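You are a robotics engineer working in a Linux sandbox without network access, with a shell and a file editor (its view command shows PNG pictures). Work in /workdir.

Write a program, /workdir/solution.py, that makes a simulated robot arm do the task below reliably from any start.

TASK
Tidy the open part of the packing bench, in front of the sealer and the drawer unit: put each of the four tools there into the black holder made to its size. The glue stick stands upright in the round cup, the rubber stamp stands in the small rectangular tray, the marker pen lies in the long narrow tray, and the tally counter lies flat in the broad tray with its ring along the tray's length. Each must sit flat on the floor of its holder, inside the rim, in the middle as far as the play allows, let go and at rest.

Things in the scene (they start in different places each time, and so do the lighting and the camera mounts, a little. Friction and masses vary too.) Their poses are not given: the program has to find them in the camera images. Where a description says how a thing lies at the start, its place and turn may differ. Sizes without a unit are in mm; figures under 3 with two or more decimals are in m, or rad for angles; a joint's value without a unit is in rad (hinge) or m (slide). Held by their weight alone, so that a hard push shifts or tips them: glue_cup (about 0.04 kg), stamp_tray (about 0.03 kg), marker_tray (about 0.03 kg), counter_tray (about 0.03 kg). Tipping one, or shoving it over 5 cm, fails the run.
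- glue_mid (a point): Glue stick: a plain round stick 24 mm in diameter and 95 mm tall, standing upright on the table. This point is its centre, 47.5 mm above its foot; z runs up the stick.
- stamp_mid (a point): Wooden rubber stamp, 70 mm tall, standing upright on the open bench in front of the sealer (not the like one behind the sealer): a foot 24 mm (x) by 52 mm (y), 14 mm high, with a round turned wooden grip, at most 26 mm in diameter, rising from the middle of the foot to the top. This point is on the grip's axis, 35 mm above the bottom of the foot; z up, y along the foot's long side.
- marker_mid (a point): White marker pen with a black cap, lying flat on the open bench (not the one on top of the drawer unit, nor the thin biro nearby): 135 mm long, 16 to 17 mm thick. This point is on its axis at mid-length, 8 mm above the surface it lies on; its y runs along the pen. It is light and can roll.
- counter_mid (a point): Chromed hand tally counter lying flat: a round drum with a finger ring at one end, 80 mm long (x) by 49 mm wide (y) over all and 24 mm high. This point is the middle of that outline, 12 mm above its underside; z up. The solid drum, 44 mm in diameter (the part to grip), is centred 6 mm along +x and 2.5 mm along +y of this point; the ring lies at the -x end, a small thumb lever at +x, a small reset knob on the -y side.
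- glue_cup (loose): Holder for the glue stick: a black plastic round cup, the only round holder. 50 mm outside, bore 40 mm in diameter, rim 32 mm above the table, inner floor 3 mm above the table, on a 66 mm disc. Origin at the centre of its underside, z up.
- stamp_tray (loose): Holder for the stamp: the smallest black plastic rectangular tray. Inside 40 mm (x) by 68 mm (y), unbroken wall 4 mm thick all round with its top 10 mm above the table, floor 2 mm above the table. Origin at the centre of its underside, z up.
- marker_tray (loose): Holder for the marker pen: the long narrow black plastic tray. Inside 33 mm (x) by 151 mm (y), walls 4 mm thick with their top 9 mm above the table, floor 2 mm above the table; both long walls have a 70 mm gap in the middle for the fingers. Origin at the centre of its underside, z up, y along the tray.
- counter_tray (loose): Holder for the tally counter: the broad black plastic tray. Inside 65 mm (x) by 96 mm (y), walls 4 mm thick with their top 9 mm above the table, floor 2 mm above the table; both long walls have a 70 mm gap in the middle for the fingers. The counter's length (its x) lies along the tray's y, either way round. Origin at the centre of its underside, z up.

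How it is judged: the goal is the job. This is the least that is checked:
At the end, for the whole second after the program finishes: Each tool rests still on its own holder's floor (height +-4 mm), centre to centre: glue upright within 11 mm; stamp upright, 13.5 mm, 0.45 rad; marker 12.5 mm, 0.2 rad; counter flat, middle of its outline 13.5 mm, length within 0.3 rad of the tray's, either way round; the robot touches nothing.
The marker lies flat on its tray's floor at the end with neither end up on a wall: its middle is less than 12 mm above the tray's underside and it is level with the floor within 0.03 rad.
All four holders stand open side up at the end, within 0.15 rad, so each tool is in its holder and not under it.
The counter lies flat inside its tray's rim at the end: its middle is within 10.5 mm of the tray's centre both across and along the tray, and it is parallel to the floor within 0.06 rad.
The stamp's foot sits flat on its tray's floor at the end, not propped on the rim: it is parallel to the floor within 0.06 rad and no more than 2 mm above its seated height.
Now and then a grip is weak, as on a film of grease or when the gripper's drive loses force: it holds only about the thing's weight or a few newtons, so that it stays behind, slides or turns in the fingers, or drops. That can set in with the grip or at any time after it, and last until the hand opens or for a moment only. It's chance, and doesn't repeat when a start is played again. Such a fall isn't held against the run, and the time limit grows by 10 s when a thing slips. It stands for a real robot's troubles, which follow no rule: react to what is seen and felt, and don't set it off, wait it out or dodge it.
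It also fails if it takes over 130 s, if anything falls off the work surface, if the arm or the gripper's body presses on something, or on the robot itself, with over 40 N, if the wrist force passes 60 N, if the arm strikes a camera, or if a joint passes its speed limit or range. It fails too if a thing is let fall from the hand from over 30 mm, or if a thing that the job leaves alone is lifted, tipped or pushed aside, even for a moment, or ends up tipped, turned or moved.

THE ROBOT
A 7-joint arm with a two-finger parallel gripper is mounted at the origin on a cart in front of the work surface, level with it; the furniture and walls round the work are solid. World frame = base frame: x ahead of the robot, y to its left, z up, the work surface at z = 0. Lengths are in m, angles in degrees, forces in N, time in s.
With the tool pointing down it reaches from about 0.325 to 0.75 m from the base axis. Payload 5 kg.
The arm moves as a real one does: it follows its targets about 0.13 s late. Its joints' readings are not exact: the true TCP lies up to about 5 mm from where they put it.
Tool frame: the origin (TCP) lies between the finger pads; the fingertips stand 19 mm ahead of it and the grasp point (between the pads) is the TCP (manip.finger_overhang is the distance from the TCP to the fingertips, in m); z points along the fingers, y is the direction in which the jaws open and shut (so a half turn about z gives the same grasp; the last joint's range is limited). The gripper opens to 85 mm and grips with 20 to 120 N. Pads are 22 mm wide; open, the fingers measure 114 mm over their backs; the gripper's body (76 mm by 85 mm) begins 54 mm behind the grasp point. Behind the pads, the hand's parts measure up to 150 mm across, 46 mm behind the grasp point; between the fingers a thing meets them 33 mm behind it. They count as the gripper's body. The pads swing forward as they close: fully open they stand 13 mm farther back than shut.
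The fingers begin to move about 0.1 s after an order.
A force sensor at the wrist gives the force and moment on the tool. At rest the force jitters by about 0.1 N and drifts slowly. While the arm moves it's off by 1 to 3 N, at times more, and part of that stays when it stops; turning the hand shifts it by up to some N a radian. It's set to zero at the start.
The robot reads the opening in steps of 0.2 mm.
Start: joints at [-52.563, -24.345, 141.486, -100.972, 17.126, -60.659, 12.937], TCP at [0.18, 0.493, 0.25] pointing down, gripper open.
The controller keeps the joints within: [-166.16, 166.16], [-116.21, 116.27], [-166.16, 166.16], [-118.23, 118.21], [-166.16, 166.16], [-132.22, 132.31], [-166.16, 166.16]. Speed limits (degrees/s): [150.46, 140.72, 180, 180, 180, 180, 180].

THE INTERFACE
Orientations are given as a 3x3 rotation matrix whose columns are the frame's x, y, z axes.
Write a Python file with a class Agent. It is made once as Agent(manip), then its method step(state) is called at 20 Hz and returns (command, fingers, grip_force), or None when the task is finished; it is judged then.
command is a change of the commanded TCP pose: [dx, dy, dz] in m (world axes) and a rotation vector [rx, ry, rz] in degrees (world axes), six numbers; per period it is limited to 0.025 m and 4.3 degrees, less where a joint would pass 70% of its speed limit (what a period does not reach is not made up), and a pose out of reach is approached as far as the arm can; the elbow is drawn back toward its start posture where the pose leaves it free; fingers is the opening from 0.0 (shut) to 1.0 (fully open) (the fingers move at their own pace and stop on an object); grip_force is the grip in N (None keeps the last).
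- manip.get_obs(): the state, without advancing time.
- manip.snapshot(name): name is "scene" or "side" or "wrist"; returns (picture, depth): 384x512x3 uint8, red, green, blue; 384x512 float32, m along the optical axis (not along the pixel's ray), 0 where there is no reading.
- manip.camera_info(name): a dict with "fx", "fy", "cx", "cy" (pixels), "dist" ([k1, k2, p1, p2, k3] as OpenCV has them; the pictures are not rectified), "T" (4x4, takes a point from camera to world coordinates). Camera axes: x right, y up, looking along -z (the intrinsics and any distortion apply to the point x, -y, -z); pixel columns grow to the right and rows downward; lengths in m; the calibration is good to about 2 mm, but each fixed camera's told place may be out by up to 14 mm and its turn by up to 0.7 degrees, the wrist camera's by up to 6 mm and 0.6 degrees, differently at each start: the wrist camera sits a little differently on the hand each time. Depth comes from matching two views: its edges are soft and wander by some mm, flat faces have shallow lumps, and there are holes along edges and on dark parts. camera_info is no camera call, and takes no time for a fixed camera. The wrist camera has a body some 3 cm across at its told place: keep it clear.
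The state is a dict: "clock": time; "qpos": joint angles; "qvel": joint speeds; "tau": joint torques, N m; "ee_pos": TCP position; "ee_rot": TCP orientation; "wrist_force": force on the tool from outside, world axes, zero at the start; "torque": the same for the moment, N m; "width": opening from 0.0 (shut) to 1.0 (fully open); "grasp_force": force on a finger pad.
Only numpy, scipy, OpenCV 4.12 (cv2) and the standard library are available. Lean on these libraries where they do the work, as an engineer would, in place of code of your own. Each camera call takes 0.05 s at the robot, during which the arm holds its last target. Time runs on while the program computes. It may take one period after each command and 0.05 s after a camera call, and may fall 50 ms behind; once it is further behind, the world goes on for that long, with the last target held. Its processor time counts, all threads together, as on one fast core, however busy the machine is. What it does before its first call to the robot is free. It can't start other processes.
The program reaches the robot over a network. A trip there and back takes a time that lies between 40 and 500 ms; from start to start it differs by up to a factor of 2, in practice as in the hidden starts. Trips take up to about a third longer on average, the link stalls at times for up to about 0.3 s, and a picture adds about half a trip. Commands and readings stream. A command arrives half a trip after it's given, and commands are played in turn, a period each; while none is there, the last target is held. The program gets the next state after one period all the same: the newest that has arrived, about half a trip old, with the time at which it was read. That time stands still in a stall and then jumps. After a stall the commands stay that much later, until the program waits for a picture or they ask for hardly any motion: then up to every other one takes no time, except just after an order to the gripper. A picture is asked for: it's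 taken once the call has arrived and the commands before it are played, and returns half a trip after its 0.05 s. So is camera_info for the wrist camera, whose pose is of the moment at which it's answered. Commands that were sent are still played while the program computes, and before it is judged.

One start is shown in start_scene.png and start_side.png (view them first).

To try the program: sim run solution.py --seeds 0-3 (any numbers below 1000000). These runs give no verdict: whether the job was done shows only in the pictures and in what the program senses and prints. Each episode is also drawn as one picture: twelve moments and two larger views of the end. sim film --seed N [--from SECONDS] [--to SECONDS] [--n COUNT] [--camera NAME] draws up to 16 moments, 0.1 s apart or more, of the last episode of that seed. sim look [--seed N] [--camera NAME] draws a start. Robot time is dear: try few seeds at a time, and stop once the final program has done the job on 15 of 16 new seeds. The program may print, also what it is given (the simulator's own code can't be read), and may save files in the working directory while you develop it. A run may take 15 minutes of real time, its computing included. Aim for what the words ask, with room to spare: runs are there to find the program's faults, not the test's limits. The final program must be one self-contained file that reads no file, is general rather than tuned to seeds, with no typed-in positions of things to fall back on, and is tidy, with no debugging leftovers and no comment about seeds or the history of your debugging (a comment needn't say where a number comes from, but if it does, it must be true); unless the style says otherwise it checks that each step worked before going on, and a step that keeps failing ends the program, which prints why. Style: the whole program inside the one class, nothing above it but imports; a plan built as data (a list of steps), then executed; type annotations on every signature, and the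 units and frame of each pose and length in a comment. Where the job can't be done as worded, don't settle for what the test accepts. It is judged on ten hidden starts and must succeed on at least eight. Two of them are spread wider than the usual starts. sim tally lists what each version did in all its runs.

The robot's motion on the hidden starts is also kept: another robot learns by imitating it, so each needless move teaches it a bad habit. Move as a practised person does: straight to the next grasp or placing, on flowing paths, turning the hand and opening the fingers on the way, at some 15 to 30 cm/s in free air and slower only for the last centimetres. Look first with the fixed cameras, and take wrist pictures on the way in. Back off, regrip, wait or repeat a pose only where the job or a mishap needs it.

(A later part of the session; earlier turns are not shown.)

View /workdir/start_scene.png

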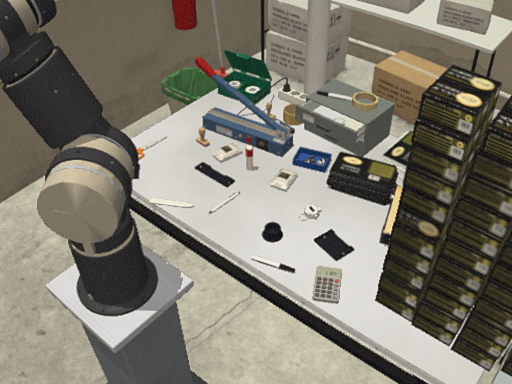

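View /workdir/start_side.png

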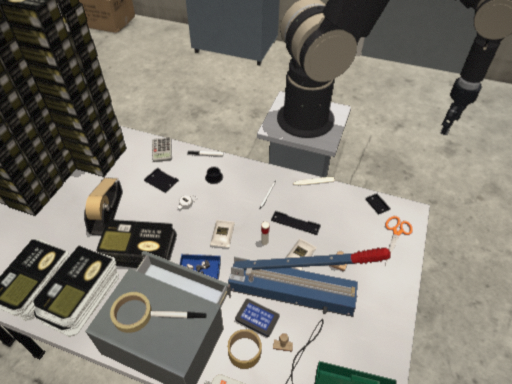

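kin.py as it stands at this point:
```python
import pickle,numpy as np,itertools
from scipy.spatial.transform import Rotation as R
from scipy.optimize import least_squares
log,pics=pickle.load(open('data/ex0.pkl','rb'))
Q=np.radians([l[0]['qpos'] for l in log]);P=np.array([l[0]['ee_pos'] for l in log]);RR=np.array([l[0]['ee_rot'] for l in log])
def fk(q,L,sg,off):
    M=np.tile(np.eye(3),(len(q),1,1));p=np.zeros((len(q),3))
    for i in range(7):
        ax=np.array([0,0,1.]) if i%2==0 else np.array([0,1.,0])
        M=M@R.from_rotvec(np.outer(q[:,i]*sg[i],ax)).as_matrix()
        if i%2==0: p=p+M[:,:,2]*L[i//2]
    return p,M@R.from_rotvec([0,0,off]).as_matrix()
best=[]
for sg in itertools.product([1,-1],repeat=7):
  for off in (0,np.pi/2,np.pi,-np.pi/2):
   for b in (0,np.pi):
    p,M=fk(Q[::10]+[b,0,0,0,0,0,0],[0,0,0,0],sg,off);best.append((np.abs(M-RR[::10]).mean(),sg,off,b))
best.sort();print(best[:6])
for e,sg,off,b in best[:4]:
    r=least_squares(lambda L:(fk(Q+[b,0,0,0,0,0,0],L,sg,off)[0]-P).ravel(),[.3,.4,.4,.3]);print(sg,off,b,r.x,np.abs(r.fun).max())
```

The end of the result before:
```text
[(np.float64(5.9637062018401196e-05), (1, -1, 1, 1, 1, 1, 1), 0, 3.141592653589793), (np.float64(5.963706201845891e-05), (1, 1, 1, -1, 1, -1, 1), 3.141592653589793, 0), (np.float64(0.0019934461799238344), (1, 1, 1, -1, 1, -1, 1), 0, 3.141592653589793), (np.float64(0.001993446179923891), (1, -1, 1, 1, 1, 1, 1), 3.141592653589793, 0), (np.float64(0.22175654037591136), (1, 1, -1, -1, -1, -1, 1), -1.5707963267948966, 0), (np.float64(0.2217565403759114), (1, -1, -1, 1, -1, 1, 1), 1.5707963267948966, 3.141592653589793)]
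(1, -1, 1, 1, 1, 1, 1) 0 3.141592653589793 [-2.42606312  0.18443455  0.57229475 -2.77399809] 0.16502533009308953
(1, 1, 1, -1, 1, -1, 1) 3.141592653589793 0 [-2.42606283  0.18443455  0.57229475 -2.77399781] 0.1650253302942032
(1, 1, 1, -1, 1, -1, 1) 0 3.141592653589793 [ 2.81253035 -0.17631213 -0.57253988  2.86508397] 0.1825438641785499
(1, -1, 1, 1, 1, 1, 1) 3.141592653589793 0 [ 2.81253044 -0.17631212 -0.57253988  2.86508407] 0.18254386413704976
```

```bash
cd /workdir; cat > kin.py <<'E'
import pickle,numpy as np,itertools
from scipy.spatial.transform import Rotation as R
np.set_printoptions(precision=4,suppress=True,linewidth=160)
log,pics=pickle.load(open('data/ex0.pkl','rb'))
Q=np.radians([l[0]['qpos'] for l in log]);P=np.array([l[0]['ee_pos'] for l in log]);RR=np.array([l[0]['ee_rot'] for l in log])
sg=(1, 1, 1, -1, 1, -1, 1)
M=np.tile(np.eye(3),(len(Q),1,1));Ms=[]
for i in range(7):
    ax=np.array([0,0,1.]) if i%2==0 else np.array([0,1.,0])
    M=M@R.from_rotvec(np.outer(Q[:,i]*sg[i],ax)).as_matrix();Ms.append(M)
cols=[(0,2),(0,1),(0,0),(1,0),(2,2),(2,0),(2,1),(3,0),(4,2),(4,0),(4,1),(5,0),(6,2),(6,0),(6,1)]
A=np.stack([Ms[i][:,:,k].ravel() for i,k in cols],1)
x=np.linalg.lstsq(A,P.ravel(),rcond=None)[0];print(list(zip(cols,x.round(4))),np.abs(A@x-P.ravel()).max(),np.linalg.svd(A)[1])
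for l in log[:70:3]: print(round(l[0]['clock'],3),l[0]['ee_pos'],l[1],l[0]['qpos'].round(1))
for l in log[-52::3]: print(round(l[0]['clock'],3),l[0]['ee_pos'],l[1],l[0]['qpos'].round(1))
E
python3 kin.py
```

```text
[((0, 2), np.float64(0.3626)), ((0, 1), np.float64(0.1105)), ((0, 0), np.float64(-0.0)), ((1, 0), np.float64(-0.0)), ((2, 2), np.float64(0.4212)), ((2, 0), np.float64(0.0)), ((2, 1), np.float64(-0.0957)), ((3, 0), np.float64(-0.0)), ((4, 2), np.float64(0.3402)), ((4, 0), np.float64(0.0)), ((4, 1), np.float64(-0.0692)), ((5, 0), np.float64(-0.0)), ((6, 2), np.float64(0.3539)), ((6, 0), np.float64(0.0)), ((6, 1), np.float64(-0.0))] 1.27675647831893e-15 [40.5466 40.3656 35.7093 15.295  14.4953  6.1654  5.3711  4.017   3.2455  3.0078  1.5536  1.3301  0.6191  0.4901  0.069 ]
0.0 [0.1799 0.4931 0.2501] [0.1803 0.4929 0.25  ] [ -52.6  -24.4  141.5 -101.    17.1  -60.7   12.9]
0.35 [0.1799 0.4931 0.2501] [0.1861 0.49   0.2483] [ -52.6  -24.4  141.5 -101.    17.1  -60.7   12.9]
0.5 [0.1803 0.4931 0.2501] [0.198  0.4839 0.2449] [ -52.6  -24.4  141.5 -101.    17.1  -60.6   12.7]
0.65 [0.1858 0.4904 0.2482] [0.2154 0.4751 0.2399] [ -53.4  -24.3  141.8 -101.3   17.1  -60.3   11.6]
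0.792 [0.1979 0.4841 0.2449] [0.2373 0.464  0.2335] [ -55.   -24.2  142.3 -101.8   16.9  -59.7    9.5]
0.95 [0.2167 0.4747 0.24  ] [0.2629 0.4509 0.2261] [ -57.7  -24.2  143.1 -102.5   16.8  -58.7    6.1]
1.1 [0.2386 0.4638 0.234 ] [0.2914 0.4365 0.2178] [ -61.1  -24.4  144.2 -103.    16.8  -57.7    1.9]
1.25 [0.2645 0.4507 0.2267] [0.322  0.4209 0.209 ] [ -65.2  -25.   145.5 -103.3   16.8  -56.6   -3.2]
1.4 [0.2934 0.4352 0.2182] [0.3538 0.4047 0.1997] [ -70.1  -26.   147.  -103.3   16.8  -55.6   -9. ]
1.55 [0.3241 0.4195 0.2094] [0.3861 0.3884 0.1904] [ -75.4  -27.4  148.7 -102.6   17.   -54.7  -15.2]
1.7 [0.356  0.4032 0.2001] [0.4179 0.3722 0.1812] [ -81.1  -29.1  150.4 -101.3   17.2  -54.1  -21.6]
1.85 [0.3884 0.3865 0.1908] [0.4485 0.3567 0.1723] [-86.9 -31.1 152.2 -99.5  17.4 -53.7 -28.1]
2.0 [0.4202 0.37   0.1815] [0.477  0.3422 0.1641] [-92.5 -33.4 153.8 -97.2  17.5 -53.5 -34.3]
2.15 [0.4512 0.3547 0.1725] [0.5026 0.3292 0.1566] [-97.8 -35.7 155.3 -94.5  17.6 -53.6 -40.1]
2.3 [0.4795 0.3398 0.1641] [0.5245 0.318  0.1503] [-102.5  -38.1  156.6  -91.6   17.6  -54.   -45.3]
2.45 [0.5049 0.3265 0.1565] [0.5419 0.3092 0.1453] [-106.7  -40.3  157.6  -88.6   17.6  -54.6  -49.8]
2.6 [0.5265 0.3151 0.1499] [0.5538 0.3031 0.1418] [-110.   -42.4  158.3  -85.8   17.6  -55.2  -53.6]
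2.75 [0.5438 0.3059 0.1447] [0.5596 0.3002 0.1401] [-112.6  -44.   158.7  -83.4   17.6  -55.9  -56.6]
2.9 [0.5549 0.3005 0.1413] [0.56 0.3  0.14] [-114.1  -45.3  158.9  -81.7   17.8  -56.4  -58.7]
3.05 [0.559  0.2998 0.1396] [0.56 0.3  0.14] [-114.7  -45.9  158.9  -80.8   18.1  -56.7  -59.8]
3.2 [0.5598 0.3002 0.1404] [0.56 0.3  0.14] [-114.6  -45.9  158.6  -80.7   18.4  -56.8  -60.1]
3.65 [0.5598 0.3003 0.1401] [0.56  0.3   0.137] [-114.3  -46.2  158.   -80.6   18.9  -56.8  -60.5]
3.792 [0.5598 0.3004 0.1399] [0.56  0.3   0.129] [-114.3  -46.2  158.   -80.6   18.9  -56.8  -61.2]
3.942 [0.5601 0.3018 0.1359] [0.56   0.3    0.1181] [-114.6  -46.3  158.9  -80.7   18.3  -56.2  -64.8]
16.4 [ 0.5478 -0.2899  0.1505] [ 0.57 -0.3   0.15] [-157.8  -61.4  121.9  -81.4   53.9  -67.3   43. ]
16.558 [ 0.5633 -0.3     0.1477] [ 0.57 -0.3   0.15] [-160.   -63.5  122.   -76.6   54.   -69.1   47.3]
16.717 [ 0.5674 -0.3018  0.1475] [ 0.57 -0.3   0.15] [-160.5  -64.   122.1  -75.4   54.1  -69.6   48.5]
16.867 [ 0.5703 -0.2994  0.151 ] [ 0.5698 -0.3003  0.15  ] [-160.3  -63.5  122.1  -75.3   54.1  -69.7   48.7]
17.292 [ 0.5703 -0.2991  0.15  ] [ 0.5667 -0.3043  0.15  ] [-160.3  -63.7  122.1  -75.2   54.1  -69.7   48.7]
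17.442 [ 0.5698 -0.3     0.15  ] [ 0.5606 -0.3125  0.15  ] [-160.4  -63.7  121.9  -75.2   54.3  -69.8   49.6]
17.592 [ 0.5659 -0.306   0.1507] [ 0.5522 -0.3238  0.15  ] [-160.9  -64.   121.2  -75.4   55.   -70.    52.1]
17.742 [ 0.5589 -0.3153  0.1506] [ 0.542  -0.3374  0.15  ] [-161.6  -64.6  120.2  -75.7   56.   -70.5   56.3]
17.883 [ 0.5503 -0.3268  0.1505] [ 0.5308 -0.3523  0.15  ] [-162.6  -65.3  118.8  -75.9   57.4  -71.1   61.7]
18.042 [ 0.5392 -0.3416  0.1505] [ 0.5192 -0.3677  0.15  ] [-164.   -66.4  117.1  -76.2   59.1  -72.    68.7]
18.192 [ 0.5281 -0.3563  0.1508] [ 0.508  -0.3826  0.15  ] [-165.5  -67.7  114.9  -76.2   61.4  -73.3   75.7]
18.342 [ 0.5114 -0.37    0.1485] [ 0.4978 -0.3962  0.15  ] [-166.2  -68.7  113.3  -77.6   62.5  -73.4   83.3]
18.492 [ 0.5    -0.3743  0.1485] [ 0.4894 -0.4075  0.15  ] [-166.2  -68.1  113.3  -79.7   62.5  -72.4   91.1]
18.642 [ 0.4898 -0.3794  0.1509] [ 0.4833 -0.4157  0.15  ] [-166.2  -67.2  113.3  -81.4   62.1  -71.4   98.3]
18.792 [ 0.4808 -0.3835  0.1514] [ 0.4802 -0.4197  0.15  ] [-166.2  -66.7  113.3  -82.8   61.8  -70.7  104.1]
18.942 [ 0.4746 -0.3862  0.1515] [ 0.48 -0.42  0.15] [-166.2  -66.4  113.3  -83.7   61.5  -70.2  108. ]
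19.092 [ 0.4721 -0.3879  0.1517] [ 0.48 -0.42  0.15] [-166.2  -66.3  113.3  -84.    61.2  -69.9  109.6]
19.233 [ 0.4723 -0.3873  0.1516] [ 0.48 -0.42  0.15] [-166.2  -66.1  113.6  -84.    61.   -69.7  109.9]
```

```bash
cd /workdir; cat > ctl.py <<'E'
import pickle,numpy as np,itertools
from scipy.spatial.transform import Rotation as R
np.set_printoptions(precision=2,suppress=True,linewidth=160)
SG=np.array([1,1,1,-1,1,-1,1.])
OFF=np.array([[0,.1105,.3626],[0,0,0],[0,-.0957,.4212],[0,0,0],[0,-.0692,.3402],[0,0,0],[0,0,.3539]])
LIM=np.radians([166.16,116.2,166.16,118.22,166.16,132.25,166.16])
def fk(q):
    M=np.eye(3);p=np.zeros(3);ax=[];o=[]
    for i in range(7):
        a=q[i]*SG[i];c,s=np.cos(a),np.sin(a)
        if i%2==0: ax.append(M[:,2]*SG[i]);M=M@np.array([[c,-s,0],[s,c,0],[0,0,1]])
        else: ax.append(M[:,1]*SG[i]);M=M@np.array([[c,0,s],[0,1,0],[-s,0,c]])
        o.append(p);p=p+M@OFF[i]
    ax=np.array(ax);J=np.vstack([np.cross(ax,p-np.array(o)).T,ax.T])
    return p,M@np.diag([-1,-1,1.]),J
if __name__=='__main__':
  log,pics=pickle.load(open('data/ex0.pkl','rb'))
  q0=np.radians([-52.563, -24.345, 141.486, -100.972, 17.126, -60.659, 12.937])
  print(fk(q0)[:2])
  # null-space velocity in measured data
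  Q=np.radians([l[0]['qpos'] for l in log]);t=np.array([l[0]['clock'] for l in log])
  for i in range(5,len(log)-6,5):
    q=(Q[i]+Q[i+5])/2;J=fk(q)[2];n=np.linalg.svd(J)[2][-1];n*=np.sign(n[0])
    dq=Q[i+5]-Q[i]
    print(round(t[i],2),round(t[i+5]-t[i],2),n,'null dq %.2f  pull %.1f ratio %.4f |dq| %.1f'%(np.degrees(n@dq),np.degrees(n@(q0-q)),(n@dq)/(n@(q0-q))/5,np.degrees(np.linalg.norm(dq))),np.degrees(q).round())
E
python3 ctl.py
```

```text
(array([0.18, 0.49, 0.25]), array([[ 0.34,  0.94,  0.  ],
       [ 0.94, -0.34, -0.  ],
       [-0.  ,  0.  , -1.  ]]))
0.44 0.26 [ 0.34 -0.24 -0.66  0.01  0.42 -0.03 -0.47] null dq 0.08  pull -0.1 ratio -0.2451 |dq| 2.5 [ -53.  -24.  142. -101.   17.  -60.   12.]
0.7 0.25 [ 0.34 -0.24 -0.66  0.01  0.42 -0.03 -0.47] null dq 0.02  pull -0.1 ratio -0.0417 |dq| 6.6 [ -56.  -24.  143. -102.   17.  -59.    9.]
0.95 0.25 [ 0.35 -0.23 -0.66  0.01  0.42 -0.02 -0.47] null dq 0.20  pull -0.2 ratio -0.2050 |dq| 10.0 [ -61.  -25.  144. -103.   17.  -58.    2.]
1.2 0.25 [ 0.36 -0.22 -0.65  0.    0.43 -0.02 -0.47] null dq 0.33  pull -0.5 ratio -0.1447 |dq| 13.0 [ -68.  -26.  146. -103.   17.  -56.   -6.]
1.45 0.25 [ 0.35 -0.2  -0.64  0.    0.44 -0.02 -0.47] null dq 0.53  pull -1.0 ratio -0.1052 |dq| 14.8 [ -76.  -28.  149. -102.   17.  -55.  -16.]
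1.7 0.25 [ 0.35 -0.2  -0.63 -0.    0.47 -0.03 -0.47] null dq 0.68  pull -1.9 ratio -0.0729 |dq| 15.3 [ -86.  -31.  152. -100.   17.  -54.  -27.]
1.95 0.25 [ 0.34 -0.19 -0.62 -0.    0.49 -0.03 -0.47] null dq 0.81  pull -3.0 ratio -0.0547 |dq| 14.5 [-95. -35. 155. -96.  18. -54. -37.]
2.2 0.25 [ 0.32 -0.18 -0.61 -0.    0.52 -0.03 -0.46] null dq 0.92  pull -4.1 ratio -0.0450 |dq| 12.6 [-103.  -38.  157.  -91.   18.  -54.  -46.]
2.45 0.25 [ 0.31 -0.17 -0.61 -0.    0.54 -0.03 -0.45] null dq 1.01  pull -5.1 ratio -0.0391 |dq| 9.7 [-109.  -42.  158.  -86.   18.  -55.  -53.]
2.7 0.24 [ 0.3  -0.17 -0.61 -0.    0.55 -0.03 -0.45] null dq 1.10  pull -6.3 ratio -0.0350 |dq| 5.5 [-113.  -45.  159.  -83.   18.  -56.  -57.]
2.94 0.26 [ 0.29 -0.17 -0.61  0.    0.56 -0.03 -0.44] null dq 0.95  pull -7.4 ratio -0.0255 |dq| 1.4 [-114.  -46.  159.  -81.   18.  -57.  -60.]
3.2 0.55 [ 0.29 -0.18 -0.61  0.    0.56 -0.04 -0.44] null dq 1.04  pull -8.7 ratio -0.0237 |dq| 1.1 [-114.  -46.  158.  -81.   19.  -57.  -60.]
3.75 0.25 [ 0.29 -0.17 -0.61  0.    0.57 -0.03 -0.44] null dq 1.18  pull -9.9 ratio -0.0238 |dq| 6.6 [-115.  -46.  159.  -81.   18.  -56.  -64.]
4.0 0.24 [ 0.29 -0.16 -0.6   0.    0.57 -0.03 -0.45] null dq 3.36  pull -12.1 ratio -0.0556 |dq| 13.7 [-116.  -47.  161.  -81.   17.  -55.  -74.]
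4.24 0.25 [ 0.29 -0.16 -0.59  0.    0.58 -0.02 -0.45] null dq 6.18  pull -17.6 ratio -0.0700 |dq| 16.1 [-117.  -48.  163.  -82.   16.  -53.  -88.]
4.49 0.26 [ 0.29 -0.15 -0.57  0.01  0.59 -0.02 -0.46] null dq 5.22  pull -24.8 ratio -0.0421 |dq| 11.2 [-117.  -49.  163.  -82.   16.  -51. -102.]
4.75 0.24 [ 0.28 -0.15 -0.57  0.01  0.6  -0.03 -0.46] null dq 1.69  pull -29.3 ratio -0.0115 |dq| 2.2 [-117.  -50.  163.  -82.   17.  -50. -108.]
4.99 0.51 [ 0.28 -0.16 -0.56  0.01  0.6  -0.03 -0.46] null dq 1.18  pull -31.2 ratio -0.0075 |dq| 1.2 [-117.  -50.  163.  -82.   18.  -50. -109.]
5.5 0.24 [ 0.28 -0.17 -0.56  0.02  0.6  -0.04 -0.47] null dq 0.73  pull -33.7 ratio -0.0043 |dq| 6.7 [-116.  -50.  161.  -84.   19.  -49. -108.]
5.74 0.25 [ 0.27 -0.19 -0.55  0.02  0.59 -0.07 -0.49] null dq 0.36  pull -37.7 ratio -0.0019 |dq| 15.5 [-112.  -47.  158.  -90.   22.  -47. -101.]
5.99 0.26 [ 0.26 -0.22 -0.53  0.04  0.57 -0.1  -0.53] null dq -0.21  pull -42.5 ratio 0.0010 |dq| 19.6 [-107.  -42.  152. -100.   26.  -45.  -90.]
6.25 0.25 [ 0.22 -0.26 -0.5   0.06  0.55 -0.13 -0.56] null dq -0.13  pull -46.9 ratio 0.0005 |dq| 17.3 [-100.  -38.  146. -109.   31.  -43.  -79.]
6.5 0.25 [ 0.17 -0.3  -0.47  0.07  0.54 -0.17 -0.58] null dq 2.67  pull -51.9 ratio -0.0103 |dq| 10.7 [ -94.  -35.  139. -115.   35.  -42.  -72.]
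6.75 0.24 [ 0.14 -0.32 -0.45  0.08  0.53 -0.19 -0.59] null dq 1.55  pull -55.6 ratio -0.0056 |dq| 2.0 [ -91.  -35.  135. -117.   37.  -42.  -70.]
6.99 0.5 [ 0.13 -0.33 -0.45  0.08  0.53 -0.19 -0.59] null dq 0.01  pull -56.6 ratio -0.0001 |dq| 0.3 [ -91.  -36.  135. -117.   38.  -42.  -70.]
7.49 0.24 [ 0.13 -0.33 -0.44  0.09  0.53 -0.2  -0.59] null dq 0.66  pull -57.0 ratio -0.0023 |dq| 3.2 [ -91.  -36.  134. -117.   39.  -43.  -69.]
7.73 0.26 [ 0.1  -0.35 -0.43  0.09  0.53 -0.23 -0.58] null dq 1.06  pull -57.9 ratio -0.0037 |dq| 8.2 [ -92.  -37.  132. -118.   41.  -44.  -65.]
7.99 0.25 [ 0.07 -0.37 -0.42  0.09  0.52 -0.26 -0.57] null dq 0.15  pull -58.3 ratio -0.0005 |dq| 10.5 [ -94.  -40.  128. -118.   45.  -45.  -58.]
8.24 0.24 [ 0.05 -0.4  -0.41  0.09  0.51 -0.3  -0.56] null dq 0.05  pull -57.9 ratio -0.0002 |dq| 10.6 [ -97.  -43.  125. -117.   49.  -47.  -50.]
8.48 0.26 [ 0.03 -0.42 -0.41  0.09  0.5  -0.33 -0.54] null dq 0.07  pull -57.3 ratio -0.0003 |dq| 9.4 [-100.  -45.  122. -117.   52.  -49.  -42.]
8.74 0.24 [ 0.02 -0.43 -0.41  0.08  0.49 -0.35 -0.52] null dq 0.01  pull -56.9 ratio -0.0000 |dq| 4.4 [-102.  -47.  121. -116.   55.  -50.  -37.]
8.98 0.26 [ 0.01 -0.43 -0.41  0.08  0.49 -0.36 -0.52] null dq -0.16  pull -56.6 ratio 0.0006 |dq| 0.4 [-103.  -48.  120. -116.   55.  -51.  -35.]
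9.24 0.53 [ 0.01 -0.43 -0.41  0.08  0.49 -0.36 -0.52] null dq -0.07  pull -56.4 ratio 0.0003 |dq| 0.9 [-103.  -48.  120. -116.   55.  -51.  -34.]
9.78 0.24 [ 0.02 -0.43 -0.42  0.08  0.49 -0.37 -0.5 ] null dq -0.06  pull -55.7 ratio 0.0002 |dq| 10.2 [-105.  -49.  120. -113.   56.  -53.  -30.]
10.02 0.25 [ 0.03 -0.43 -0.45  0.07  0.5  -0.38 -0.46] null dq -1.22  pull -53.8 ratio 0.0045 |dq| 19.7 [-111.  -53.  119. -106.   57.  -57.  -20.]
10.27 0.26 [ 0.04 -0.42 -0.49  0.07  0.52 -0.37 -0.42] null dq -4.83  pull -50.2 ratio 0.0193 |dq| 21.7 [-118.  -58.  120.  -97.   57.  -61.   -4.]
10.52 0.25 [ 0.05 -0.39 -0.52  0.07  0.54 -0.35 -0.39] null dq -5.14  pull -44.7 ratio 0.0230 |dq| 12.6 [-123.  -60.  121.  -89.   56.  -64.   10.]
10.78 0.25 [ 0.07 -0.38 -0.53  0.07  0.55 -0.32 -0.4 ] null dq -5.39  pull -38.3 ratio 0.0281 |dq| 5.5 [-125.  -60.  124.  -87.   53.  -64.   16.]
11.02 0.48 [ 0.09 -0.37 -0.53  0.07  0.56 -0.3  -0.41] null dq -4.54  pull -31.8 ratio 0.0286 |dq| 4.6 [-126.  -58.  126.  -87.   50.  -62.   18.]
11.51 0.25 [ 0.1  -0.36 -0.52  0.07  0.56 -0.28 -0.44] null dq -4.20  pull -25.5 ratio 0.0329 |dq| 9.5 [-126.  -55.  129.  -90.   47.  -60.   17.]
11.76 0.25 [ 0.12 -0.35 -0.51  0.07  0.55 -0.25 -0.48] null dq -3.51  pull -19.6 ratio 0.0357 |dq| 15.0 [-126.  -49.  131.  -96.   44.  -55.   11.]
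12.01 0.26 [ 0.14 -0.34 -0.49  0.07  0.54 -0.22 -0.53] null dq -1.90  pull -15.8 ratio 0.0241 |dq| 16.7 [-127.  -42.  133. -105.   40.  -51.    1.]
12.27 0.25 [ 0.14 -0.33 -0.48  0.08  0.53 -0.19 -0.57] null dq 0.39  pull -15.1 ratio -0.0051 |dq| 12.5 [-129.  -36.  134. -112.   36.  -47.   -8.]
12.52 0.25 [ 0.14 -0.34 -0.46  0.08  0.53 -0.17 -0.58] null dq 2.30  pull -17.5 ratio -0.0263 |dq| 5.6 [-129.  -33.  133. -116.   34.  -45.  -15.]
12.77 0.49 [ 0.13 -0.34 -0.45  0.09  0.53 -0.17 -0.59] null dq 0.53  pull -19.7 ratio -0.0054 |dq| 0.6 [-129.  -32.  133. -117.   34.  -45.  -17.]
13.26 0.26 [ 0.13 -0.34 -0.45  0.09  0.53 -0.18 -0.59] null dq 0.27  pull -20.3 ratio -0.0027 |dq| 0.9 [-129.  -33.  132. -117.   35.  -45.  -17.]
13.52 0.25 [ 0.1  -0.36 -0.44  0.09  0.53 -0.2  -0.59] null dq 2.71  pull -23.2 ratio -0.0234 |dq| 6.5 [-130.  -34.  130. -117.   37.  -45.  -16.]
13.77 0.24 [ 0.06 -0.39 -0.41  0.1   0.52 -0.24 -0.58] null dq 4.21  pull -29.1 ratio -0.0290 |dq| 10.2 [-131.  -37.  126. -118.   42.  -47.  -12.]
14.01 0.26 [ 0.01 -0.42 -0.39  0.1   0.51 -0.3  -0.56] null dq 3.43  pull -35.0 ratio -0.0196 |dq| 11.4 [-133.  -41.  121. -118.   47.  -49.   -6.]
14.27 0.25 [ 0.02  0.44  0.38 -0.09 -0.49  0.34  0.54] null dq -1.16  pull 38.7 ratio -0.0060 |dq| 8.7 [-135.  -44.  117. -118.   52.  -52.    0.]
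14.52 0.25 [ 0.03  0.45  0.38 -0.09 -0.48  0.36  0.53] null dq 0.01  pull 40.0 ratio 0.0001 |dq| 3.5 [-137.  -46.  116. -118.   54.  -53.    5.]
14.77 0.5 [ 0.03  0.46  0.38 -0.09 -0.48  0.37  0.52] null dq 0.14  pull 40.0 ratio 0.0007 |dq| 0.3 [-138.  -46.  115. -118.   54.  -53.    6.]
15.27 0.25 [ 0.03  0.46  0.38 -0.09 -0.48  0.37  0.52] null dq 0.08  pull 39.8 ratio 0.0004 |dq| 1.6 [-138.  -46.  115. -117.   54.  -54.    7.]
15.52 0.24 [ 0.01  0.45  0.41 -0.09 -0.49  0.37  0.5 ] null dq 0.02  pull 38.9 ratio 0.0001 |dq| 10.7 [-140.  -48.  116. -114.   55.  -55.   10.]
15.76 0.26 [ 0.02 -0.44 -0.45  0.08  0.5  -0.37 -0.46] null dq -1.88  pull -36.6 ratio 0.0103 |dq| 18.5 [-146.  -52.  118. -105.   55.  -59.   19.]
16.02 0.25 [ 0.05 -0.41 -0.5   0.07  0.53 -0.35 -0.42] null dq -3.39  pull -33.1 ratio 0.0205 |dq| 19.7 [-152.  -57.  120.  -93.   54.  -63.   31.]
16.27 0.24 [ 0.06 -0.38 -0.54  0.07  0.56 -0.32 -0.37] null dq -0.51  pull -31.8 ratio 0.0032 |dq| 14.6 [-157.  -61.  122.  -82.   54.  -67.   42.]
16.51 0.26 [ 0.05 -0.36 -0.56  0.07  0.57 -0.31 -0.35] null dq -0.03  pull -32.7 ratio 0.0002 |dq| 3.7 [-160.  -63.  122.  -77.   54.  -69.   47.]
16.77 0.52 [ 0.05 -0.36 -0.56  0.07  0.58 -0.31 -0.34] null dq -0.06  pull -33.0 ratio 0.0004 |dq| 0.3 [-160.  -64.  122.  -75.   54.  -70.   49.]
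17.29 0.25 [ 0.05 -0.36 -0.56  0.07  0.58 -0.31 -0.34] null dq -0.03  pull -33.2 ratio 0.0002 |dq| 2.5 [-160.  -64.  122.  -75.   54.  -70.   50.]
17.54 0.24 [ 0.05 -0.37 -0.56  0.07  0.57 -0.32 -0.34] null dq 0.14  pull -34.4 ratio -0.0008 |dq| 7.4 [-161.  -64.  121.  -76.   56.  -70.   54.]
17.78 0.26 [ 0.03 -0.37 -0.56  0.07  0.57 -0.33 -0.32] null dq 0.45  pull -37.0 ratio -0.0024 |dq| 11.9 [-163.  -66.  118.  -76.   58.  -71.   63.]
18.04 0.25 [ 0.01 -0.38 -0.56  0.07  0.56 -0.36 -0.31] null dq 1.48  pull -41.4 ratio -0.0072 |dq| 13.4 [-165.  -67.  115.  -77.   61.  -73.   75.]
18.29 0.25 [ 0.   -0.4  -0.55  0.07  0.55 -0.37 -0.3 ] null dq -4.95  pull -41.3 ratio 0.0239 |dq| 13.5 [-166.  -68.  113.  -79.   62.  -73.   87.]
18.54 0.25 [ 0.    0.4   0.54 -0.07 -0.55  0.38  0.32] null dq 4.77  pull 35.3 ratio 0.0270 |dq| 10.9 [-166.  -67.  113.  -82.   62.  -71.   99.]
18.79 0.25 [ 0.    0.41  0.53 -0.07 -0.54  0.38  0.33] null dq 2.36  pull 30.7 ratio 0.0154 |dq| 5.4 [-166.  -67.  113.  -83.   62.  -70.  107.]
```

```bash
cd /workdir; cat > reach.py <<'E'
from ctl import *
from scipy.optimize import least_squares, minimize
def down(yaw):
    a=np.radians(yaw);c,s=np.cos(a),np.sin(a)
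    return np.array([[c,s,0],[s,-c,0],[0,0,-1.]])
def ik(p,q3,q):
    def f(x):
        qq=np.r_[x[:2],q3,x[2:],0];P,M,_=fk(qq);return np.r_[P-p,M[:2,2]*.3]
    r=least_squares(f,np.r_[q[:2],q[3:6]]);x=r.x
    return np.r_[x[:2],q3,x[2:],0],np.abs(r.fun).max()
for r in (.36,.40,.45,.5,.55,.6,.65,.7):
  for z in (.012,.08,.15,.2):
    q=np.radians([-110,-46,166,-81,19,-57,0]);out=[]
    for q3 in np.arange(166,40,-6):
        q,e=ik(np.array([r,0,z]),np.radians(q3),q)
        if e<1e-4 and (np.abs(q)<LIM)[1:].all(): out.append(np.degrees(q))
    o=np.array(out)
    if len(o): 
        b=o[:,0].argmax();i=np.abs(o[:,2]-141).argmin();print(r,z,'q3 range',o[:,2].max().round(),o[:,2].min().round(),'min az %.1f'%(-166.16-o[b,0]),o[b].round(),' at q3~141: %.1f'%(-166.16-o[i,0]))
    else: print(r,z,'none')
E
python3 reach.py
```

```text
0.36 0.012 none
0.36 0.08 none
0.36 0.15 none
0.36 0.2 none
0.4 0.012 none
0.4 0.08 none
0.4 0.15 q3 range 64.0 58.0 min az -37.6 [-129. -105.   64. -117.   93. -120.    0.]  at q3~141: -37.6
0.4 0.2 none
0.45 0.012 q3 range 148.0 82.0 min az -48.5 [-118.  -84.  112. -116.   94.  -68.    0.]  at q3~141: -42.4
0.45 0.08 q3 range 124.0 70.0 min az -50.4 [-116.  -69.  112. -117.   80.  -62.    0.]  at q3~141: -49.8
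0.45 0.15 q3 range 118.0 52.0 min az -54.8 [-111.  -47.  118. -117.   54.  -52.    0.]  at q3~141: -54.8
0.45 0.2 q3 range 118.0 52.0 min az -59.9 [-106.  -33.  118. -117.   38.  -52.    0.]  at q3~141: -59.9
0.5 0.012 q3 range 166.0 82.0 min az -45.3 [-121.  -90.  106. -107.   95.  -75.    0.]  at q3~141: -39.2
0.5 0.08 q3 range 166.0 64.0 min az -46.6 [-120.  -71.  112. -107.   77.  -64.    0.]  at q3~141: -41.2
0.5 0.15 q3 range 166.0 52.0 min az -49.2 [-117.  -52.  118. -107.   56.  -58.    0.]  at q3~141: -43.6
0.5 0.2 q3 range 166.0 52.0 min az -51.8 [-114.  -43.  118. -106.   45.  -59.    0.]  at q3~141: -45.3
0.55 0.012 q3 range 166.0 76.0 min az -41.6 [-125.  -89.  106.  -97.   91.  -74.    0.]  at q3~141: -35.7
0.55 0.08 q3 range 166.0 58.0 min az -42.6 [-124.  -74.  112.  -97.   75.  -67.    0.]  at q3~141: -37.0
0.55 0.15 q3 range 166.0 46.0 min az -44.0 [-122.  -63.  112.  -96.   63.  -68.    0.]  at q3~141: -38.4
0.55 0.2 q3 range 166.0 46.0 min az -45.3 [-121.  -56.  112.  -94.   55.  -70.    0.]  at q3~141: -39.3
0.6 0.012 q3 range 166.0 70.0 min az -37.5 [-129.  -85.  112.  -86.   83.  -69.    0.]  at q3~141: -32.1
0.6 0.08 q3 range 166.0 46.0 min az -38.1 [-128.  -76.  112.  -86.   73.  -70.    0.]  at q3~141: -32.9
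0.6 0.15 q3 range 166.0 46.0 min az -38.8 [-127.  -67.  112.  -85.   64.  -72.    0.]  at q3~141: -33.6
0.6 0.2 q3 range 166.0 46.0 min az -39.3 [-127.  -61.  112.  -83.   57.  -75.    0.]  at q3~141: -34.0
0.65 0.012 q3 range 166.0 58.0 min az -32.7 [-133.  -86.  112.  -75.   80.  -70.    0.]  at q3~141: -28.1
0.65 0.08 q3 range 166.0 46.0 min az -33.1 [-133.  -78.  112.  -74.   72.  -73.    0.]  at q3~141: -28.5
0.65 0.15 q3 range 166.0 46.0 min az -33.2 [-133.  -71.  112.  -72.   64.  -76.    0.]  at q3~141: -28.8
0.65 0.2 q3 range 166.0 46.0 min az -33.0 [-133.  -66.  112.  -70.   59.  -80.    0.]  at q3~141: -28.7
0.7 0.012 q3 range 166.0 46.0 min az -27.0 [-139.  -87.  112.  -61.   77.  -72.    0.]  at q3~141: -23.6
0.7 0.08 q3 range 166.0 46.0 min az -27.1 [-139.  -81.  112.  -60.   71.  -76.    0.]  at q3~141: -23.8
0.7 0.15 q3 range 166.0 46.0 min az -26.8 [-139.  -72.  118.  -58.   59.  -78.    0.]  at q3~141: -23.6
0.7 0.2 q3 range 166.0 46.0 min az -26.0 [-140.  -68.  118.  -55.   56.  -82.    0.]  at q3~141: -23.1
```

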